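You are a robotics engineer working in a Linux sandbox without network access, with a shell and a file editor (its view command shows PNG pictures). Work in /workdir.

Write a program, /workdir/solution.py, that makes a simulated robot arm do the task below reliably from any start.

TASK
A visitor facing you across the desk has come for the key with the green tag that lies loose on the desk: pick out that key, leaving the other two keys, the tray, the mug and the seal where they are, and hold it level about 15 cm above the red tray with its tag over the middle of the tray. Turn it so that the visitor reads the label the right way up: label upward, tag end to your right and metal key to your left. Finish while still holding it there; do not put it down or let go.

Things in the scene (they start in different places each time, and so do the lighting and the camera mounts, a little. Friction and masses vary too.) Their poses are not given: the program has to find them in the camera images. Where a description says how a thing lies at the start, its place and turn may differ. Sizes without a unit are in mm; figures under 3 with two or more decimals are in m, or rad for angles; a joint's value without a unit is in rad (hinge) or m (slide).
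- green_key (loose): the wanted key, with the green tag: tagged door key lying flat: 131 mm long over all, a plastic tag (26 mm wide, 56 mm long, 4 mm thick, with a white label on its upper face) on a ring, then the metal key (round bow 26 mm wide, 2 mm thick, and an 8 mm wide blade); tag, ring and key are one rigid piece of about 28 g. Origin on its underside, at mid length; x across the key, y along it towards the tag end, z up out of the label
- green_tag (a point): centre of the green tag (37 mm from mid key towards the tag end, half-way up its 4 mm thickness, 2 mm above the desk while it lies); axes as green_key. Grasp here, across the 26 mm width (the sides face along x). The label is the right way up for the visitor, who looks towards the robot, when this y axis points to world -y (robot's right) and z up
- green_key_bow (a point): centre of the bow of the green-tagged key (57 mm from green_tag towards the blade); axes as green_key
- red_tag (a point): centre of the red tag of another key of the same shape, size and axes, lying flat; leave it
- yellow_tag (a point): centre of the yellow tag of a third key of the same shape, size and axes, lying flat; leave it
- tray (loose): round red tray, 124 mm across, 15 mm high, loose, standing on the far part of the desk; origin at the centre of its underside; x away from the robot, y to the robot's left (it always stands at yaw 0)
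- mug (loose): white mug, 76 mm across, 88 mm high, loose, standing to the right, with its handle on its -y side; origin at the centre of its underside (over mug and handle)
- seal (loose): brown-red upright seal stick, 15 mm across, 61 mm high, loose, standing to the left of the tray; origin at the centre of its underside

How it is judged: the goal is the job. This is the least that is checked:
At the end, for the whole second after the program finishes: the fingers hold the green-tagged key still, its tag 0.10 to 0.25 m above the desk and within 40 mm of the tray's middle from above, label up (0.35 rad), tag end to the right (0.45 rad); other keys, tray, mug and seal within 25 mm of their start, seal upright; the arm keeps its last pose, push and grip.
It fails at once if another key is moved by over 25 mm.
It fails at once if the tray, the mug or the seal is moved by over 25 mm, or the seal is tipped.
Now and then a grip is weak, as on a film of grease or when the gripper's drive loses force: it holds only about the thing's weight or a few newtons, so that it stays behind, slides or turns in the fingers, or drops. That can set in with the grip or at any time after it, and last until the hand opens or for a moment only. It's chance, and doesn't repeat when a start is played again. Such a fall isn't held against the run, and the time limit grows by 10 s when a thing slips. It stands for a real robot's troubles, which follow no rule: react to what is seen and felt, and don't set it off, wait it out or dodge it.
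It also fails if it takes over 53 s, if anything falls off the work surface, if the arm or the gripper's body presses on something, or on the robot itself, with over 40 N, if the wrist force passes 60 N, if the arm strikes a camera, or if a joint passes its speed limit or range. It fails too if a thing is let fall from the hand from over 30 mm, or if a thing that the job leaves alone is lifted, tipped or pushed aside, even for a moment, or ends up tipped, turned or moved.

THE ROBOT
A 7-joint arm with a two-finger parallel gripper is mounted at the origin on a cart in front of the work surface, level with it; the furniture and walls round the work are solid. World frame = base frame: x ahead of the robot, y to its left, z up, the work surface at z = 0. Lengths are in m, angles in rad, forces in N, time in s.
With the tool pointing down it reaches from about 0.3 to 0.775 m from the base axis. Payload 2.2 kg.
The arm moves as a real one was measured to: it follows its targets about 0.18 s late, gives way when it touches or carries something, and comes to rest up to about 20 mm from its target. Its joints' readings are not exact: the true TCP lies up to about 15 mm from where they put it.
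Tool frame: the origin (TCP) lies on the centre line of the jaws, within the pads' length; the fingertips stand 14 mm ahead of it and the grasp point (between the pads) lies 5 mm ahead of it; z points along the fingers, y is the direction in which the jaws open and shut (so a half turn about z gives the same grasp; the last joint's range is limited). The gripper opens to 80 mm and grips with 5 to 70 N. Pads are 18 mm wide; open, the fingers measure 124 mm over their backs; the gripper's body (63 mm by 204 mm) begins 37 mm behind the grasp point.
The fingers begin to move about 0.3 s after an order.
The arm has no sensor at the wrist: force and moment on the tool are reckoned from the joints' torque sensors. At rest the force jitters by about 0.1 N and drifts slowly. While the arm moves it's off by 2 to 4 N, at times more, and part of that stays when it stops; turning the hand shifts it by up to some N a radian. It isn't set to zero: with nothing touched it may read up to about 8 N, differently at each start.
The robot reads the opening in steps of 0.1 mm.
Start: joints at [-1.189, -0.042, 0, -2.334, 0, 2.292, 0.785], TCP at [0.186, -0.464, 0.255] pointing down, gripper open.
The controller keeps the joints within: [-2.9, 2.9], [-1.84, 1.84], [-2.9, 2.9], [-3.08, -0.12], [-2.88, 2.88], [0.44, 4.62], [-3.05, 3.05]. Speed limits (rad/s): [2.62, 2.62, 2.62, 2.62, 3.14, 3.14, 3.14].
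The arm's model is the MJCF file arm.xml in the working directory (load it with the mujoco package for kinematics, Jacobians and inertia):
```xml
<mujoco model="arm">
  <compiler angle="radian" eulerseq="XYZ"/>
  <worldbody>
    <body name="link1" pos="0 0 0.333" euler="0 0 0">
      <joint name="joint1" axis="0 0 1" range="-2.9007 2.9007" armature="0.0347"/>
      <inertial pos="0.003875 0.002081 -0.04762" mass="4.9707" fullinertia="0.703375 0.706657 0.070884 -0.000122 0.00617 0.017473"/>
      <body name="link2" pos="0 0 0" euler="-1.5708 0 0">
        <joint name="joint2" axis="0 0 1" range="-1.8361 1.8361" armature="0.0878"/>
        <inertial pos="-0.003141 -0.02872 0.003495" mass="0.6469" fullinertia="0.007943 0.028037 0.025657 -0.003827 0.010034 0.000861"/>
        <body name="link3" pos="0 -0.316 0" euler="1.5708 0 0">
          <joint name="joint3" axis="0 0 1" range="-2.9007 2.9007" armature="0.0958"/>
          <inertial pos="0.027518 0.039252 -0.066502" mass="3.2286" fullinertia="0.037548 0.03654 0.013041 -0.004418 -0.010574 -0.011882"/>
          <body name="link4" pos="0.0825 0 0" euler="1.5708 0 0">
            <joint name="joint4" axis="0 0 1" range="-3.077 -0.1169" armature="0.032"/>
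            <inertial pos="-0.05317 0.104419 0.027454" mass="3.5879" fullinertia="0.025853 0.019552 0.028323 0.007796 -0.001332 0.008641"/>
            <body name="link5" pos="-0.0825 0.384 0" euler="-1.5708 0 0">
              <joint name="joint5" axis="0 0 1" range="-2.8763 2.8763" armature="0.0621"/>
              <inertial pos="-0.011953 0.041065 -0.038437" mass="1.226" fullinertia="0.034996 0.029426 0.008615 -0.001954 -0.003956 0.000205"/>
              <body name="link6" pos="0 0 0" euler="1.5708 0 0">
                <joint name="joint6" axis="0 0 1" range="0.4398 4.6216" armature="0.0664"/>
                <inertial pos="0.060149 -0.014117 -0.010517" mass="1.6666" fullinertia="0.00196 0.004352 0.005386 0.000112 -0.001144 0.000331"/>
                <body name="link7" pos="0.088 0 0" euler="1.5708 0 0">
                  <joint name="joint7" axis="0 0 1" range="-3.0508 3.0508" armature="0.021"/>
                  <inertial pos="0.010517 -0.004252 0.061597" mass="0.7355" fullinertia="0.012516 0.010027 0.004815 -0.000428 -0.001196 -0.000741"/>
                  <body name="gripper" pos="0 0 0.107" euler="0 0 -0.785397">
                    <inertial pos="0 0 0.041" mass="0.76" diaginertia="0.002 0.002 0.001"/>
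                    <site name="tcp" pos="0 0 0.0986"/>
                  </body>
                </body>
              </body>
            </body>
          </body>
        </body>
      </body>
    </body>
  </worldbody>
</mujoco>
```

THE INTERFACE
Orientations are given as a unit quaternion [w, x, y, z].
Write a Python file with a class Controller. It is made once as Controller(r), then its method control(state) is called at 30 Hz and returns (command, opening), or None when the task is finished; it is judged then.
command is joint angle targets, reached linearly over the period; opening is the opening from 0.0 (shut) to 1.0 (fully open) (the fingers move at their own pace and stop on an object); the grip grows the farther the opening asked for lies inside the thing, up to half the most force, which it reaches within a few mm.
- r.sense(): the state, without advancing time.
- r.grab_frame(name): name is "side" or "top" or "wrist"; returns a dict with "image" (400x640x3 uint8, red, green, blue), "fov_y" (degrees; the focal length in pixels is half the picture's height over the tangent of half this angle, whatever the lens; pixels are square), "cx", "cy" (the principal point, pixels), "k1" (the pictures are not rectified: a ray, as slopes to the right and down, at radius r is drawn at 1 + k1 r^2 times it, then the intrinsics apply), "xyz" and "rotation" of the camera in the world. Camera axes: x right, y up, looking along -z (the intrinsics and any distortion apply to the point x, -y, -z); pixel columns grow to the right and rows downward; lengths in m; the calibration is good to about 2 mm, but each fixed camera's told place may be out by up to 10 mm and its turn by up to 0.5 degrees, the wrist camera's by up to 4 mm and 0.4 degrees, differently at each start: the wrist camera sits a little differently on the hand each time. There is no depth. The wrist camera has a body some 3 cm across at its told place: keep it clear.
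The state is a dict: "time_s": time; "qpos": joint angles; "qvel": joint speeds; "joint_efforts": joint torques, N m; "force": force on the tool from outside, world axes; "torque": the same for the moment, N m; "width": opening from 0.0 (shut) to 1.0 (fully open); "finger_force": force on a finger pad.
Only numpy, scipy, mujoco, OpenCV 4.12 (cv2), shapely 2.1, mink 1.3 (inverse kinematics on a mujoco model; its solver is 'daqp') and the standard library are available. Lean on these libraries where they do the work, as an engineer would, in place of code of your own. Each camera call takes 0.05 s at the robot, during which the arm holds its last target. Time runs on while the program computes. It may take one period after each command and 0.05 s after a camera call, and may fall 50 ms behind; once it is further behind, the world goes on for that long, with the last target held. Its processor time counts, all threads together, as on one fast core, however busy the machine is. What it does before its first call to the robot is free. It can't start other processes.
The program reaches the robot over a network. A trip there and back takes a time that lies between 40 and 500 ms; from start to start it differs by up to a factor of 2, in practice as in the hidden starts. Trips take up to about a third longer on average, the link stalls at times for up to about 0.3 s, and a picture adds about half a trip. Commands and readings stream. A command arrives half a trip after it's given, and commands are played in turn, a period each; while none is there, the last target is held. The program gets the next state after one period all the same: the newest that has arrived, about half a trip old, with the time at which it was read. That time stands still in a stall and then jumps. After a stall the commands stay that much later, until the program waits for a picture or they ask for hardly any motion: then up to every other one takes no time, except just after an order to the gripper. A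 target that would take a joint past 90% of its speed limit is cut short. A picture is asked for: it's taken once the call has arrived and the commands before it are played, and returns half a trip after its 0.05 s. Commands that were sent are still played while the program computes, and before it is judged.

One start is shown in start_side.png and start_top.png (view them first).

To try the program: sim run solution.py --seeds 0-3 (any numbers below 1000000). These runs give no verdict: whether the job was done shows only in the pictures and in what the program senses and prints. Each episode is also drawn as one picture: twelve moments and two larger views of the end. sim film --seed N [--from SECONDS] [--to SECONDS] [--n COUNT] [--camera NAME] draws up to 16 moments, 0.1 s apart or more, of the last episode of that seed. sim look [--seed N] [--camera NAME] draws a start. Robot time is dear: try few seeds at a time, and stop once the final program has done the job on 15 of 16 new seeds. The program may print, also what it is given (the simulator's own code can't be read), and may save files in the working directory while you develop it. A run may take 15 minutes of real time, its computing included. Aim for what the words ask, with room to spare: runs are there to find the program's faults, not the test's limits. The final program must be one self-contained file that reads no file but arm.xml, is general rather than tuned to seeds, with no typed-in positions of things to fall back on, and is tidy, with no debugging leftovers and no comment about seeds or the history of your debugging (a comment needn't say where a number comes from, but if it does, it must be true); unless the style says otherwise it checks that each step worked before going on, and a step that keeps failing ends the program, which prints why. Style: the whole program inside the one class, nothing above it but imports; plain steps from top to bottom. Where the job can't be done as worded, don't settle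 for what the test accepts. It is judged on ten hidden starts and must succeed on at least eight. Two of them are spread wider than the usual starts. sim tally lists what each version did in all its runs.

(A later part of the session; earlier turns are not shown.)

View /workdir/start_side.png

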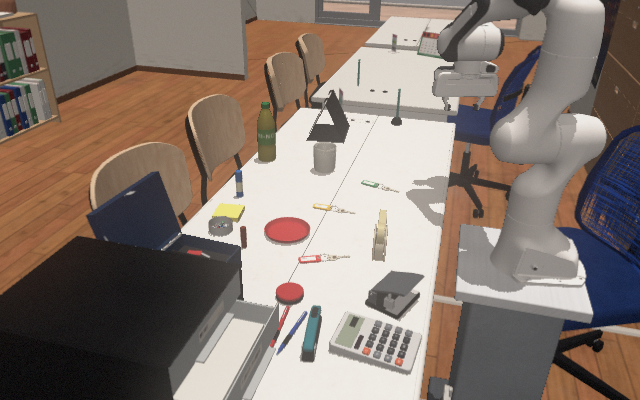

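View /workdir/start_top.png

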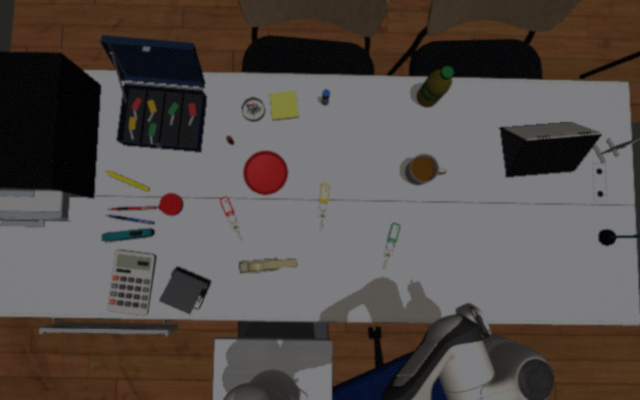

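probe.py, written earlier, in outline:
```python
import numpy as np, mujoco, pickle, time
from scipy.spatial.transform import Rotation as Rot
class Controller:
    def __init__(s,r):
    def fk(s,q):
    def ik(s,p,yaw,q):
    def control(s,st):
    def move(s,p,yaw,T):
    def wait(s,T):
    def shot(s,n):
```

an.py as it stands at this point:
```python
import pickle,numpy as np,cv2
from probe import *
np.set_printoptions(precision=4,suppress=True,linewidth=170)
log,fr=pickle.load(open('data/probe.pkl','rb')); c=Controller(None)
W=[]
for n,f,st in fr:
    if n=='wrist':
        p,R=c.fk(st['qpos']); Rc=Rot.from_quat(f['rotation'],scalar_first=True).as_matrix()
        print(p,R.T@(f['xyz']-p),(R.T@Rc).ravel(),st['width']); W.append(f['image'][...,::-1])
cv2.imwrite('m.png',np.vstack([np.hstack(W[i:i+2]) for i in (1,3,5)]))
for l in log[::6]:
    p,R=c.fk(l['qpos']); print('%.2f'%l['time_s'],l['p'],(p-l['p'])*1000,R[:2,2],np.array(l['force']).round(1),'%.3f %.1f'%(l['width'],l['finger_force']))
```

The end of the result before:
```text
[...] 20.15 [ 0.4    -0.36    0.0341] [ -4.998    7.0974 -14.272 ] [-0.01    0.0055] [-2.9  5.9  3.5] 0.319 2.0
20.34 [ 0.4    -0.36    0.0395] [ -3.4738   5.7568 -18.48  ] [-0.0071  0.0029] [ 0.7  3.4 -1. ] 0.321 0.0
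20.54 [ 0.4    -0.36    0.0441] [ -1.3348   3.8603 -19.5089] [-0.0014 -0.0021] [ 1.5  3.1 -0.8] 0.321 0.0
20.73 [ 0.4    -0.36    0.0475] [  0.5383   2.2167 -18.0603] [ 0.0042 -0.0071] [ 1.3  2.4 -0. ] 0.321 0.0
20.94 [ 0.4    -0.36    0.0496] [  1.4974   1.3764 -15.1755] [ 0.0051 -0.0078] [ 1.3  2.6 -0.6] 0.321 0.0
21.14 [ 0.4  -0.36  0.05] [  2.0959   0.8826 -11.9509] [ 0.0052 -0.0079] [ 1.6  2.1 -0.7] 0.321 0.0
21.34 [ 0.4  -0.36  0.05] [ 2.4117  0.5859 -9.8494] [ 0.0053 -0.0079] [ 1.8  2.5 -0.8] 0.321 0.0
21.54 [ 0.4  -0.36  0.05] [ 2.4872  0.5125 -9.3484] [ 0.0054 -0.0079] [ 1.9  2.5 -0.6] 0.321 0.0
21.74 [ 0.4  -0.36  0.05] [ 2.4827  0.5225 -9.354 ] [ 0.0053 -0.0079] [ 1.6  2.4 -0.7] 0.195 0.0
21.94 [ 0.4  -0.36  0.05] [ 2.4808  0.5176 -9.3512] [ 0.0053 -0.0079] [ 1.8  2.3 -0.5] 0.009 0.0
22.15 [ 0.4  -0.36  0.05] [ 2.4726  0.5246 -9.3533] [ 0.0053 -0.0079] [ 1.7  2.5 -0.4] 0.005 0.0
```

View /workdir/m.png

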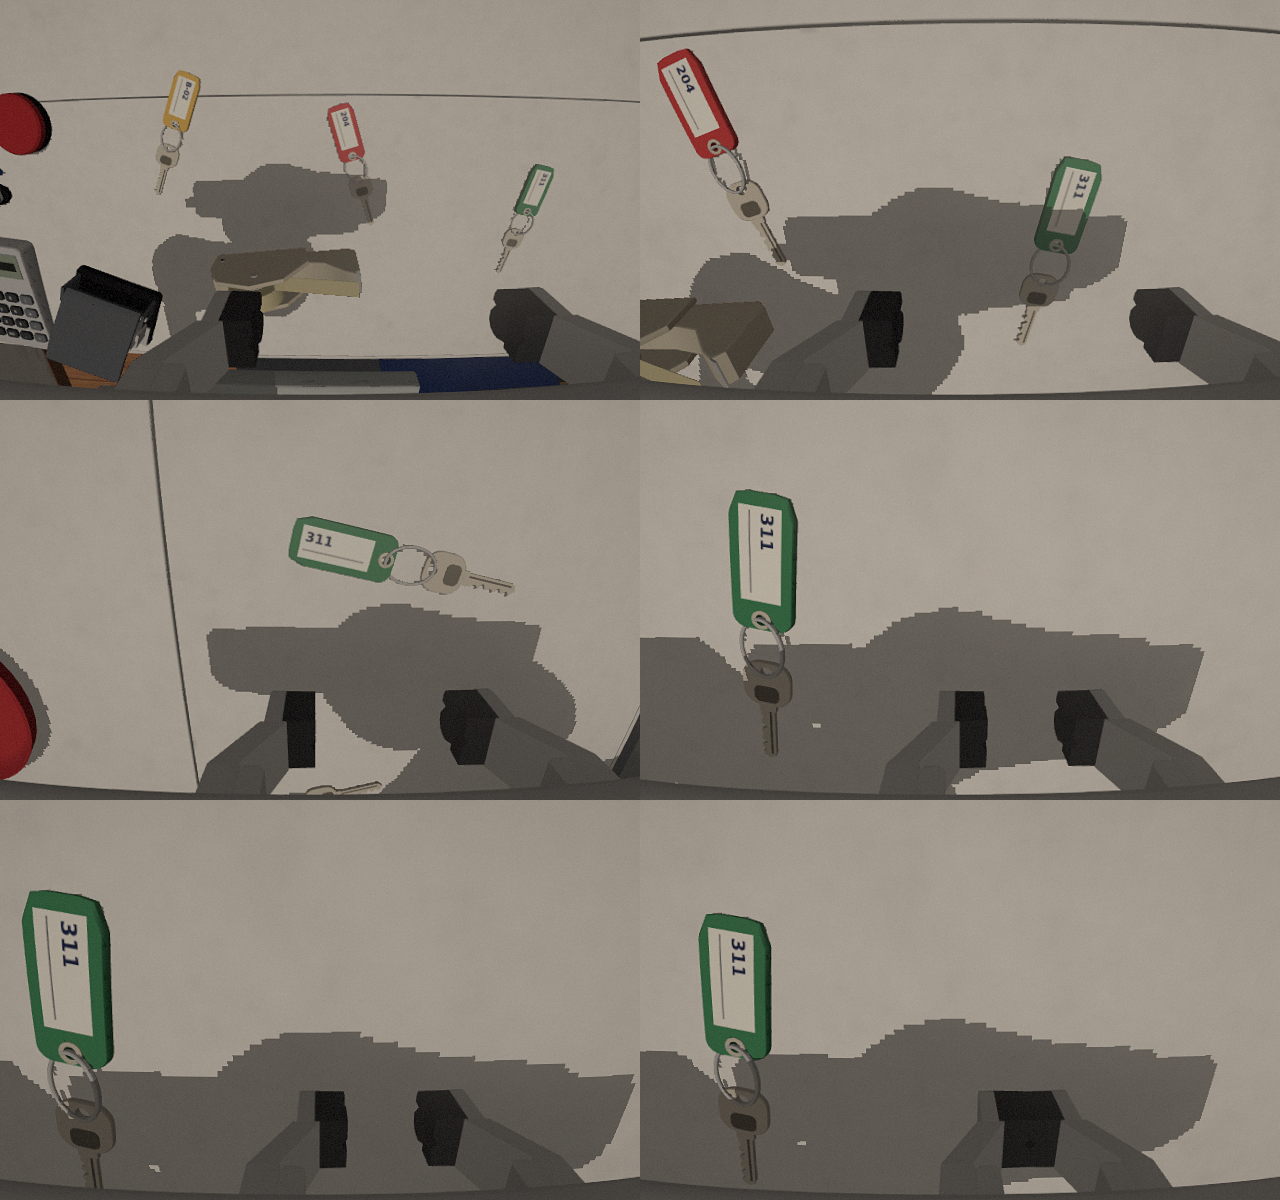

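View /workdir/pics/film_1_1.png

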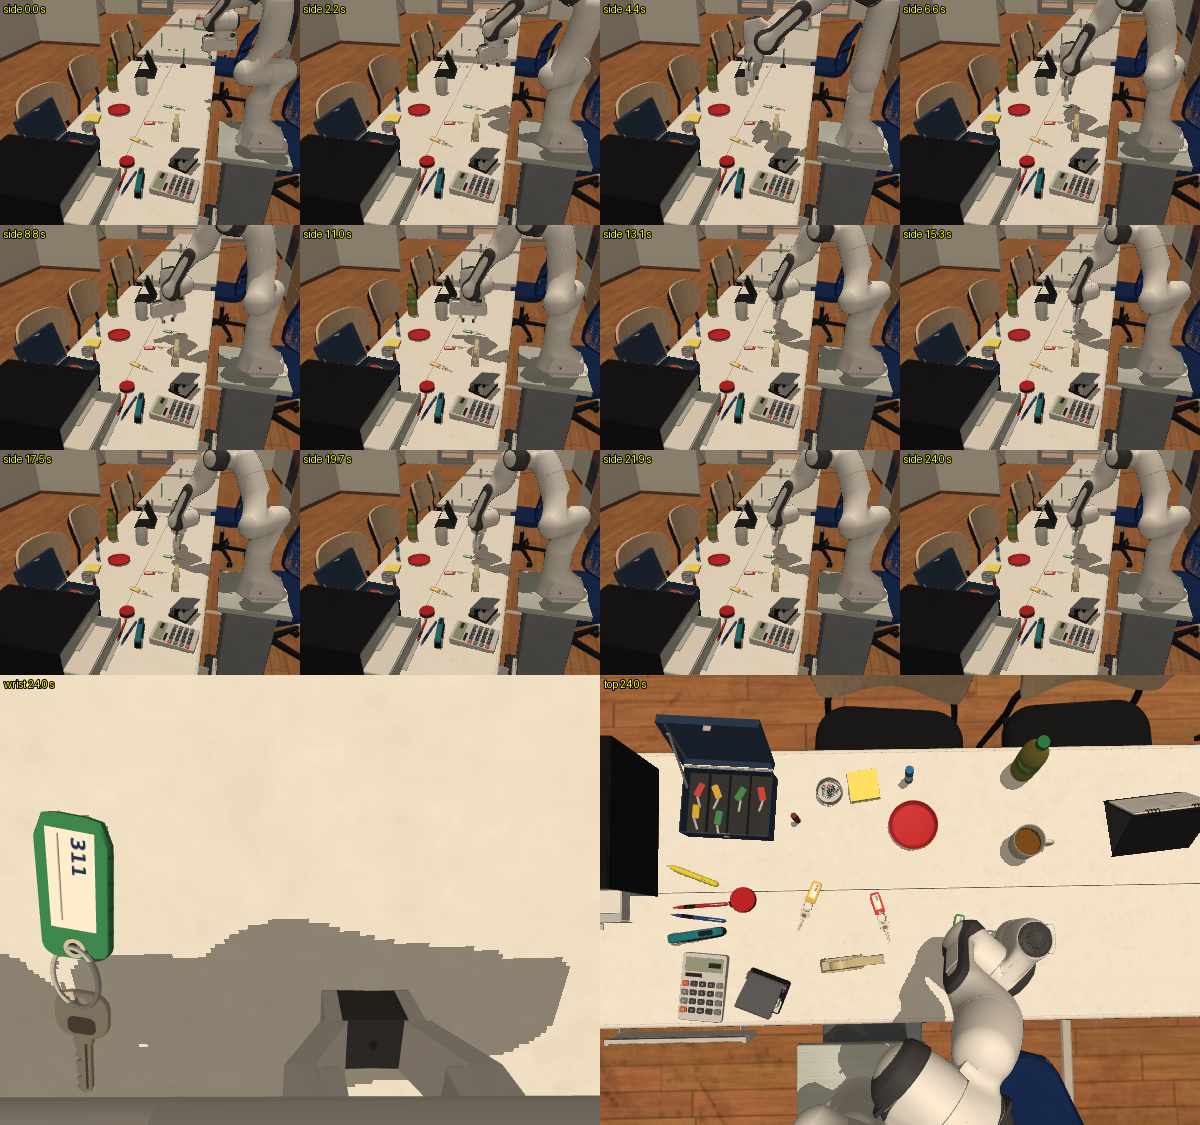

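```bash
cd /workdir; mkdir -p tops; time (for s in $(seq 10 69); do f=$(sim look --seed $s --camera top | awk '{print $2}'); mv $f tops/$s.png; done); python - <<'E'
import cv2,numpy as np,pickle
for k,lo in enumerate((10,40)):
    im=[np.clip(cv2.imread(f'tops/{i}.png')[70:320,160:480]*1.6,0,255).astype('uint8') for i in range(lo,lo+30)]
    for i,a in enumerate(im): cv2.putText(a,str(lo+i),(280,240),0,.6,(255,0,0),2)
    cv2.imwrite(f'm{k}.png',np.vstack([np.hstack(im[i:i+5]) for i in range(0,30,5)]))
import matplotlib; matplotlib.use('Agg'); import matplotlib.pyplot as P
log,fr=pickle.load(open('data/probe.pkl','rb'))
t=np.array([l['time_s'] for l in log]); q=np.array([l['qpos'] for l in log]); c=np.array([l['cmd'] for l in log])
f,ax=P.subplots(7,1,figsize=(14,14))
for j in range(7): ax[j].plot(t,np.clip(c[:,j]-q[:,j],-.03,.03)); ax[j].plot(t,np.clip(np.gradient(c[:,j])*30*.1,-.03,.03)); ax[j].grid()
P.tight_layout();P.savefig('m.png')
E
```

View /workdir/m0.png

View /workdir/m1.png

View /workdir/m.png

```text

real	1m48.356s
user	0m1.598s
sys	0m0.494s
Traceback (most recent call last):
  File "<stdin>", line 6, in <module>
ModuleNotFoundError: No module named 'matplotlib'
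```

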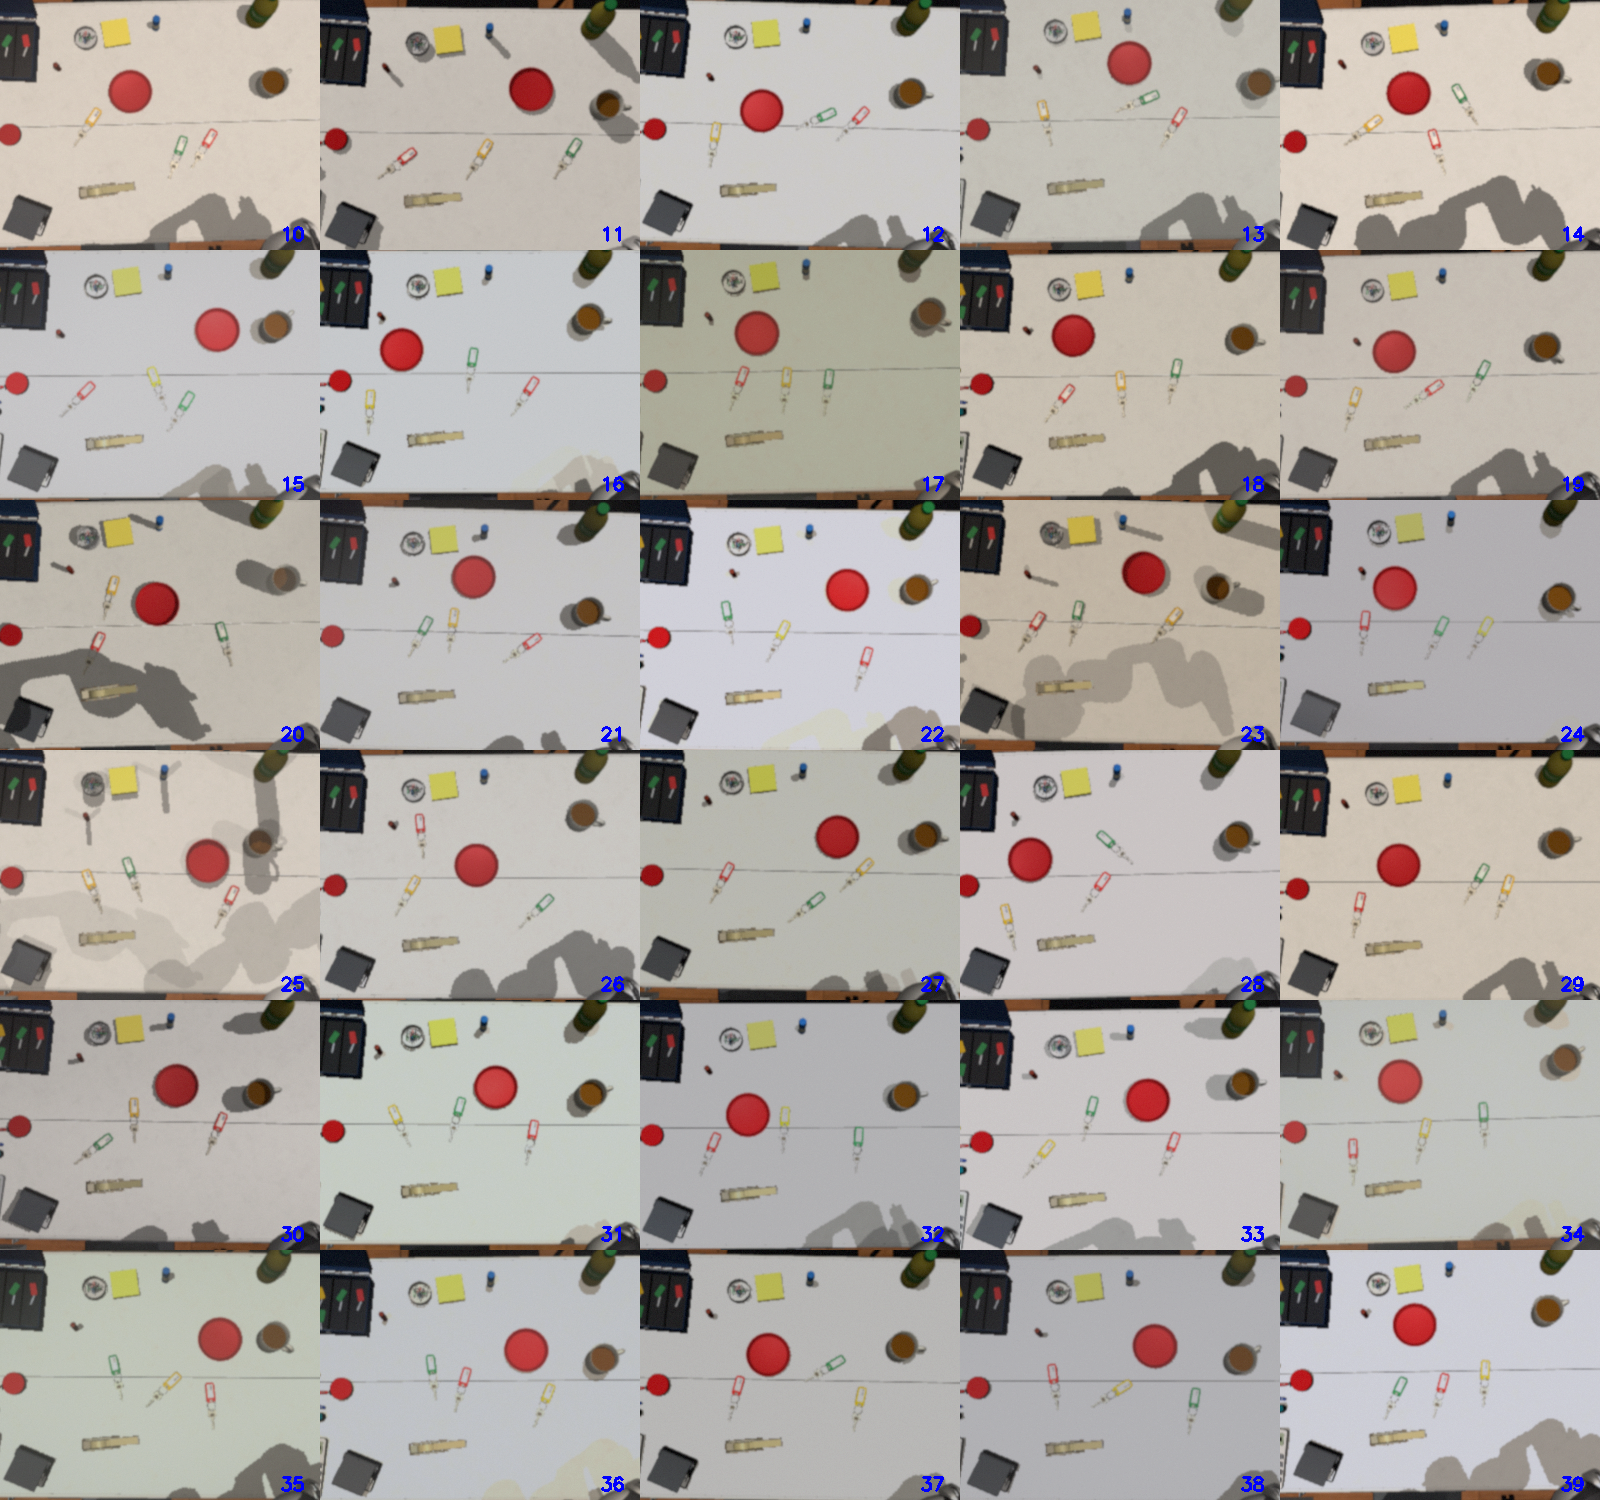

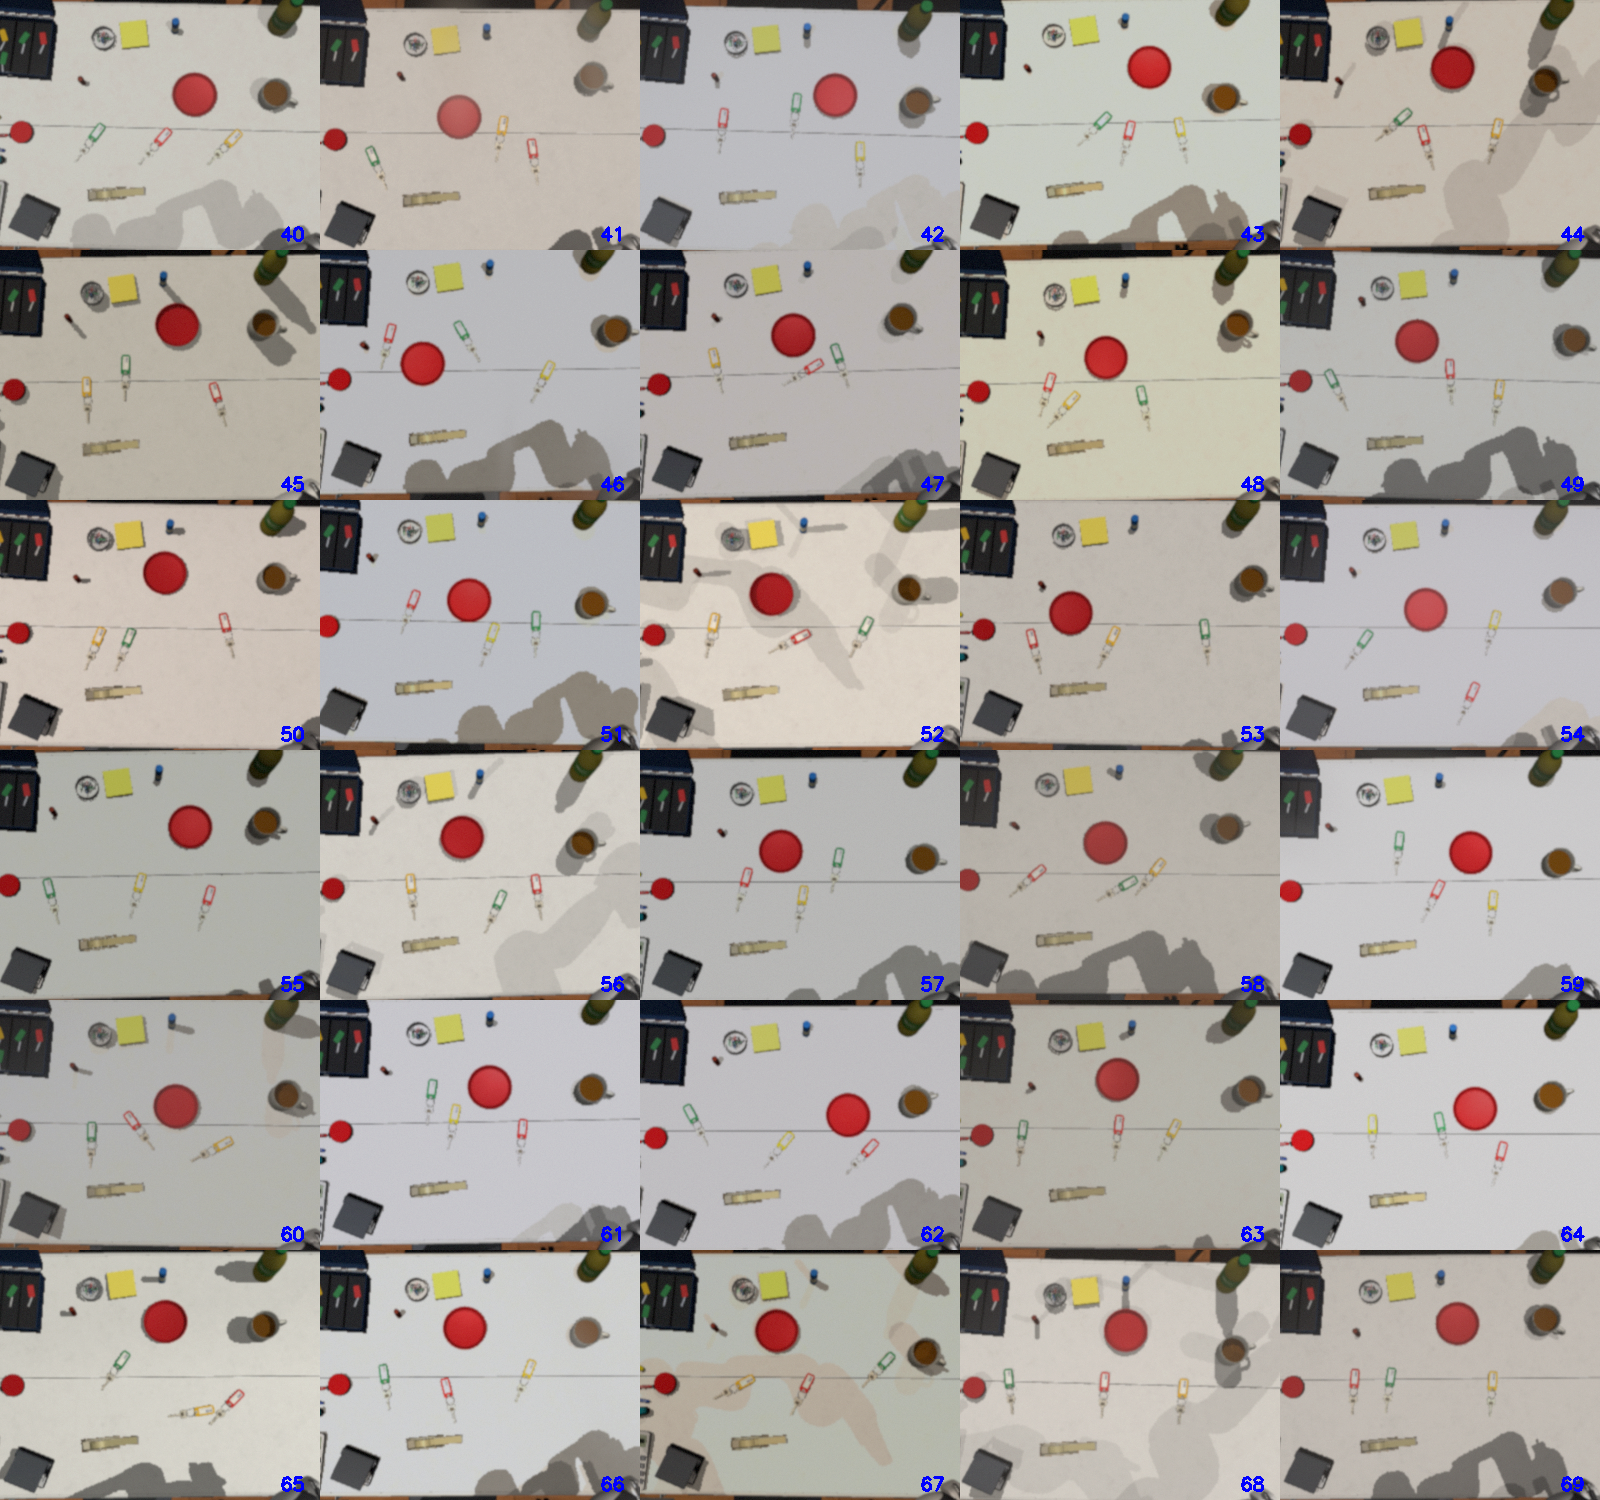

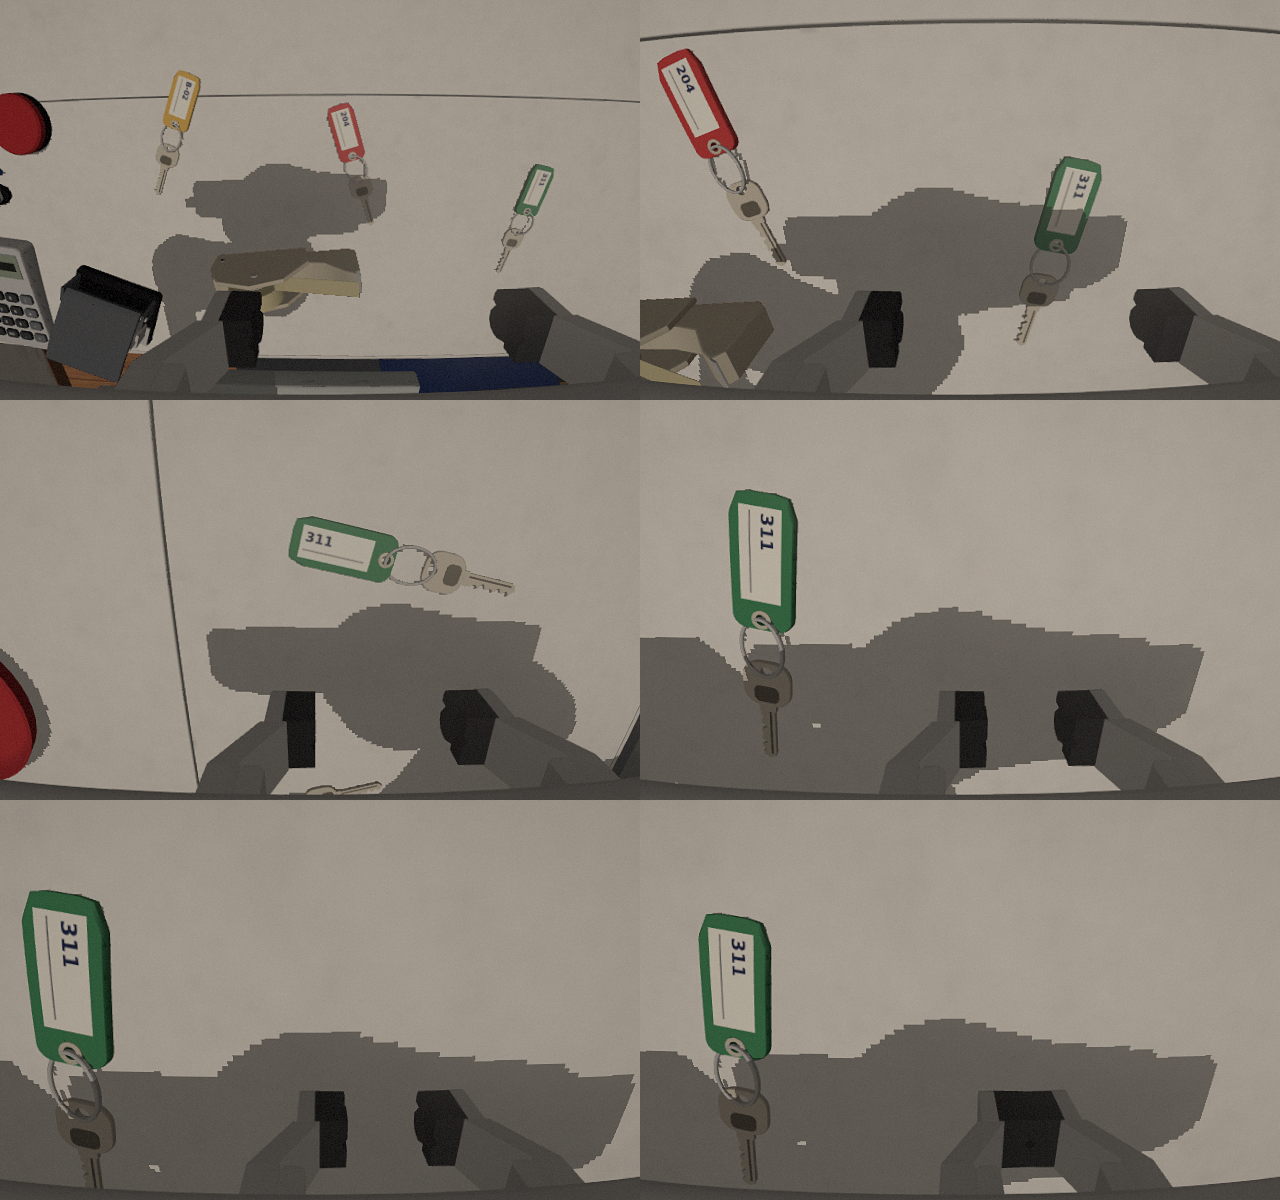

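```bash
cd /workdir; python - <<'E'
import cv2,numpy as np,pickle
from probe import *
np.set_printoptions(precision=1,suppress=True,linewidth=170)
log,fr=pickle.load(open('data/probe.pkl','rb'))
for l in log[::9]: print('%.2f'%l['time_s'],(l['cmd']-l['qpos'])*1000,np.array(l['qvel'])*1000)
# rectified tag views
c=Controller(None); out=[]
def proj(f,P):
    R=Rot.from_quat(f['rotation'],scalar_first=True).as_matrix(); p=(P-f['xyz'])@R; xy=np.stack([p[...,0],-p[...,1]],-1)/-p[...,2:]
    return xy*(1+f['k1']*(xy**2).sum(-1,keepdims=True))*200/np.tan(np.radians(f['fov_y']/2))+[f['cx'],f['cy']]
for n,f,st in fr[4:8]:
    X,Y=np.meshgrid(.52-np.arange(800)*.0002,-.19-np.arange(400)*.0002,indexing='ij')
    uv=proj(f,np.stack([X,Y,0*X+.0095],-1)).astype('f4'); out.append(cv2.remap(f['image'][...,::-1].copy(),uv,None,cv2.INTER_CUBIC))
cv2.imwrite('m.png',np.hstack(out))
a=fr[8-1][1]['image']; b=fr[-1][1]['image']
cv2.imwrite('m0.png',cv2.resize(np.clip(np.vstack([a[270:390,240:500,::-1],b[270:390,240:500,::-1]])*2.,0,255).astype('u1'),None,fx=4,fy=4,interpolation=0))
f=fr[-1][1]; p,R=c.fk(fr[-1][2]['qpos'])
for v in([.009,0,.014],[-.009,0,.014],[.009,0,-.004],[-.009,0,-.004]): print(v,proj(f,p+R@v))
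E
```

View /workdir/m.png

View /workdir/m0.png

```text
0.00 [ 0.6 -2.  -0.  -3.2 -0.   4.6 -0.2] [-0.8  0.2  0.9  0.4  0.5  0.8  0.2]
1.11 [ 54.8 -46.7   0.  -56.4  -0.   13.3 -18.8] [ 0.3  1.6 -0.  -9.4 -0.  -1.4  0.3]
1.43 [ 162.6 -131.7   -0.  -138.7    0.    24.9  -47.9] [ 250.7  -53.2   -1.3 -124.7   -1.     2.5   -7.6]
1.73 [ 258.1 -155.    -0.3 -151.5    0.    23.2  -50.9] [ 454.9 -268.     0.4 -290.     0.3   21.2  -41.6]
2.02 [327.5 -85.2  -0.8 -78.4   0.   19.7 -31.9] [ 727.5 -260.1    3.6 -274.6    0.1   18.6  -14.5]
2.33 [309.8  22.   -2.3  30.1   0.   14.8 -36.6] [819.9 -69.4   3.5 -72.8  -0.2  21.1  -0.3]
2.62 [227.2 103.8  -2.9 117.    0.   -1.1 -57.3] [723.1   9.6   1.3  16.    0.3  50.2  -1.1]
2.93 [109.1 110.6  -3.1 122.6   0.  -11.4 -61.6] [465.5 249.1  -0.5 262.2   0.2   0.8 -83.1]
3.22 [ 17.3  41.2  -3.1  53.9   0.  -11.7 -38.8] [198.9 204.9   0.4 195.7  -0.2  -0.4 -65.7]
3.52 [ -2.6  11.   -3.1  25.8   0.  -11.7 -26.1] [ -1.4   9.   -2.5  11.3   0.5  -0.6 -19.6]
3.83 [ -2.6  10.9  -3.1  25.1   0.  -11.7 -24.3] [-0.1  0.9  0.6 -0.8 -0.2  0.4 -0.1]
4.12 [ -2.6  10.9  -3.1  25.1  -0.  -11.7 -24.2] [ 0.3 -0.4  0.6  0.2  0.1 -0.6 -0.5]
4.76 [-26.   23.8  -3.1  11.2   0.   15.1 -47.6] [-0.3 -0.6 -0.2  0.2 -0.2 -0.6  0.5]
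5.06 [-104.6   77.1   -1.9  -24.2   -0.   106.5 -122.4] [-74.   55.9  -3.    0.9   0.2  32.5 -92.8]
5.35 [-150.7  132.6   -0.   -27.1   -0.   165.2 -165.9] [-311.   235.2   -9.8 -106.     0.   338.8 -316.3]
5.65 [-142.   155.5    2.5   16.3   -0.1  145.6 -156. ] [-365.7  348.6   -2.8  -50.1    0.   395.6 -365.6]
5.97 [-84.2 107.4   3.7  39.6  -0.1  74.9 -97.8] [-300.9  340.    -1.     1.     1.2  333.8 -299.3]
6.27 [-21.   30.4   4.   32.4  -0.1   7.9 -35.2] [-122.5  182.8   -0.3   63.5   -0.4  109.2 -121. ]
6.56 [-10.3   8.7   4.   20.4  -0.1  -0.6 -24.5] [ 0.8  2.   1.6 13.9 -0.8 -1.   1. ]
6.86 [-10.3   8.7   4.   19.   -0.1  -0.6 -24.5] [ 0.3  0.3 -0.7  0.3  0.1  0.3  0. ]
7.16 [-10.3   8.7   4.   19.   -0.1  -0.6 -24.5] [ 0.3  0.  -0.4  0.5 -0.7  0.9  0.4]
7.78 [-10.3   8.7   4.   19.   -0.1  -0.6  77.7] [ 0.1  0.2 -0.8  0.5  0.3 -0.7 -0.1]
8.08 [-10.1   8.7   4.   19.   -0.1  -0.6 410. ] [ -1.9  -0.7   0.7  -0.4   0.3  -0.8 410.5]
8.38 [-10.1   8.7   4.   19.   -0.1  -0.6 614.9] [   0.5    0.3   -0.     0.3   -0.1   -1.2 1232.6]
8.69 [-10.1   8.7   4.   19.   -0.1  -0.6 592.6] [   0.4    0.    -0.9   -0.6   -0.7   -0.6 1540.2]
8.98 [-10.1   8.7   4.   19.   -0.1  -0.6 388.9] [   0.4   -0.1    0.5   -0.1   -0.9    0.2 1334. ]
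9.28 [-10.1   8.7   4.   19.   -0.1  -0.6  92. ] [  0.3   0.6   0.2   0.9   0.    0.1 624.5]
9.58 [-10.1   8.7   4.   19.   -0.1  -0.6  20.4] [-0.2  0.7  0.8  1.8 -0.6 -0.5 41.6]
9.88 [-10.1   8.7   4.   19.   -0.1  -0.6  16.3] [ 0.2  0.3  0.7 -0.   0.2  0.9  1.4]
10.18 [-10.1   8.7   4.   19.   -0.1  -0.6  16.1] [ 0.4  0.2 -0.6  0.  -0.  -0.1  0.4]
10.78 [ -28.9   20.9    4.    26.    -0.1    4.5 -104.9] [-0.5  0.9 -0.4  1.  -0.2  1.  -0.5]
11.09 [ -89.5   64.6    4.    55.4   -0.1   19.5 -496.1] [ -58.5   18.3    0.3    9.     0.2   -0.5 -489.4]
11.40 [-117.8  102.     4.    90.6   -0.1   21.9 -718.2] [ -256.2   153.3     0.2    98.8     0.9    57.9 -1502.6]
11.70 [-104.3  105.3    4.7  106.3   -0.1    8.9 -693.7] [ -275.9   219.8    -3.1   175.2     1.5    42.7 -1815.2]
12.00 [ -63.8   74.4    5.    84.5   -0.1    0.  -439.1] [ -219.4   207.2     0.8   194.8     1.7    10.2 -1537. ]
12.30 [ -16.8   25.4    5.    36.7   -0.1   -0.5 -101.8] [ -90.8  115.5   -0.   113.7    0.1    0.7 -685.4]
12.60 [ -9.4  10.9   5.   22.   -0.1  -0.5 -27.5] [ -1.   -0.5  -2.7   3.6   1.1   0.3 -39.3]
12.90 [ -9.4  10.9   5.   21.5  -0.1  -0.5 -23.9] [ 1.6 -0.1  0.7  0.4 -1.   0.2 -2.3]
13.20 [ -9.4  10.9   5.   21.5  -0.1  -0.5 -23.7] [ 0.7  0.1  1.2  0.3 -0.2  0.2 -0.1]
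13.82 [ -9.4  19.8   5.   23.7  -0.1   6.1 -23.7] [ 0.2  0.6 -0.3 -0.7  0.1 -0.   0.4]
14.12 [ -9.4  29.3   5.   26.7  -0.1  13.8 -23.7] [-0.5 21.7  0.  -0.3 -0.4 19.4  0.8]
14.43 [ -9.4  30.    5.   28.   -0.1  13.6 -23.7] [ 0.  41.3  1.1 10.9 -0.9 29.9  0.5]
14.72 [ -9.4  29.7   5.   28.   -0.2  13.5 -23.7] [ 0.4 38.9  0.  10.3 -0.8 27.4  1. ]
15.03 [ -9.4  29.8   5.   28.1  -0.2  13.5 -23.7] [-0.3 37.6  0.4 10.3  0.1 27.7 -0.3]
15.32 [ -9.4  29.8   5.   28.3  -0.2  13.5 -23.7] [-0.7 38.6  0.5 10.3  1.  27.  -0.6]
15.62 [ -9.4  29.8   5.   28.4  -0.2  13.4 -23.7] [ 0.2 39.2  0.6 11.9 -0.7 25.9  0.3]
15.93 [ -9.4  30.9   5.   28.7  -0.2  14.3 -23.6] [ 0.1 31.6 -0.3 10.  -0.7 21.7  0.3]
16.22 [ -9.4  37.4   5.   31.   -0.2  18.  -23.6] [-0.6  4.1  1.1 -2.   0.8  2.6  0.8]
16.52 [ -9.5  49.3   5.   35.3  -0.2  25.7 -23.6] [ 0.7  1.2  0.5  0.8  0.  -0.8 -0.4]
16.80 [ -9.4  61.1   5.   39.7  -0.2  33.2 -23.6] [ 0.4  0.9  0.7 -0.  -0.6  1.6 -0.2]
17.12 [ -9.4  66.3   5.   41.7  -0.2  36.3 -23.6] [ 0.3 -0.2  0.3 -1.3  0.1  1.4 -0.7]
17.42 [ -9.4  66.2   5.   41.7  -0.2  36.1 -23.6] [ 0.4 -0.5 -0.3  0.  -0.3 -0.7 -1. ]
17.72 [ -9.4  66.2   5.   41.7  -0.2  36.1 -23.6] [ 0.3  0.  -0.4  0.1 -0.7 -0.3  0.4]
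18.64 [ -9.4  65.9   5.   41.6  -0.2  36.  -23.6] [-0.8 -0.3  0.2  0.3  0.2 -0.3 -0.8]
18.94 [ -9.4  58.3   5.   38.8  -0.2  31.2 -23.6] [-0.3 -0.4  0.2  0.3  0.4  0.4  0.2]
19.24 [ -9.4  42.6   5.   33.1  -0.2  21.2 -23.6] [ 0.  -0.8  0.2  1.6 -0.2 -0.1 -0.2]
19.54 [ -9.4  21.6   5.   25.8  -0.2   7.4 -23.6] [-0.  -0.3  0.6  0.1  1.  -0.2  0.5]
19.84 [ -9.4  -1.6   5.   18.3  -0.2  -8.4 -23.7] [-0.9  0.3 -0.2  0.5  1.  -0.  -0. ]
20.15 [ -9.4 -24.3   5.   11.4  -0.2 -24.6 -23.7] [ 0.5  0.6 -0.5  1.8 -1.4  6.6 -2.1]
20.45 [ -9.4 -42.4   5.    0.   -0.1 -39.1 -23.7] [ -0.3 -31.1   0.2   5.   -0.    0.8   0.4]
20.73 [ -9.4 -43.6   5.   -3.7  -0.1 -47.7 -23.7] [ -0.7 -52.8  -0.9  -0.2  -0.5 -37.2  -0.2]
21.04 [ -9.4 -34.6   5.   -5.2  -0.1 -38.4 -23.7] [  0.5 -40.7   0.    0.8   0.3 -39.1   0.1]
21.34 [ -9.4 -26.4   5.   -5.3  -0.1 -30.3 -23.7] [  0.2 -13.8   0.5  -0.3   0.2 -14.2   0.3]
21.64 [ -9.4 -25.3   5.   -5.3  -0.1 -29.2 -23.7] [ 0.3  0.4 -0.9 -0.3 -0.2 -1.  -0.6]
21.94 [ -9.4 -25.3   5.   -5.3  -0.1 -29.2 -23.7] [ 0.2 -0.1 -0.5 -0.2  0.4 -0.3 -0.1]
22.24 [ -9.4 -25.3   5.   -5.3  -0.1 -29.2 -23.7] [ 0.1  0.3 -0.6 -0.4 -0.3 -0.8 -0.3]
[0.009, 0, 0.014] [389.2 277. ]
[-0.009, 0, 0.014] [385.2 320.2]
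[0.009, 0, -0.004] [402.5 311.1]
[-0.009, 0, -0.004] [396.7 359. ]
```

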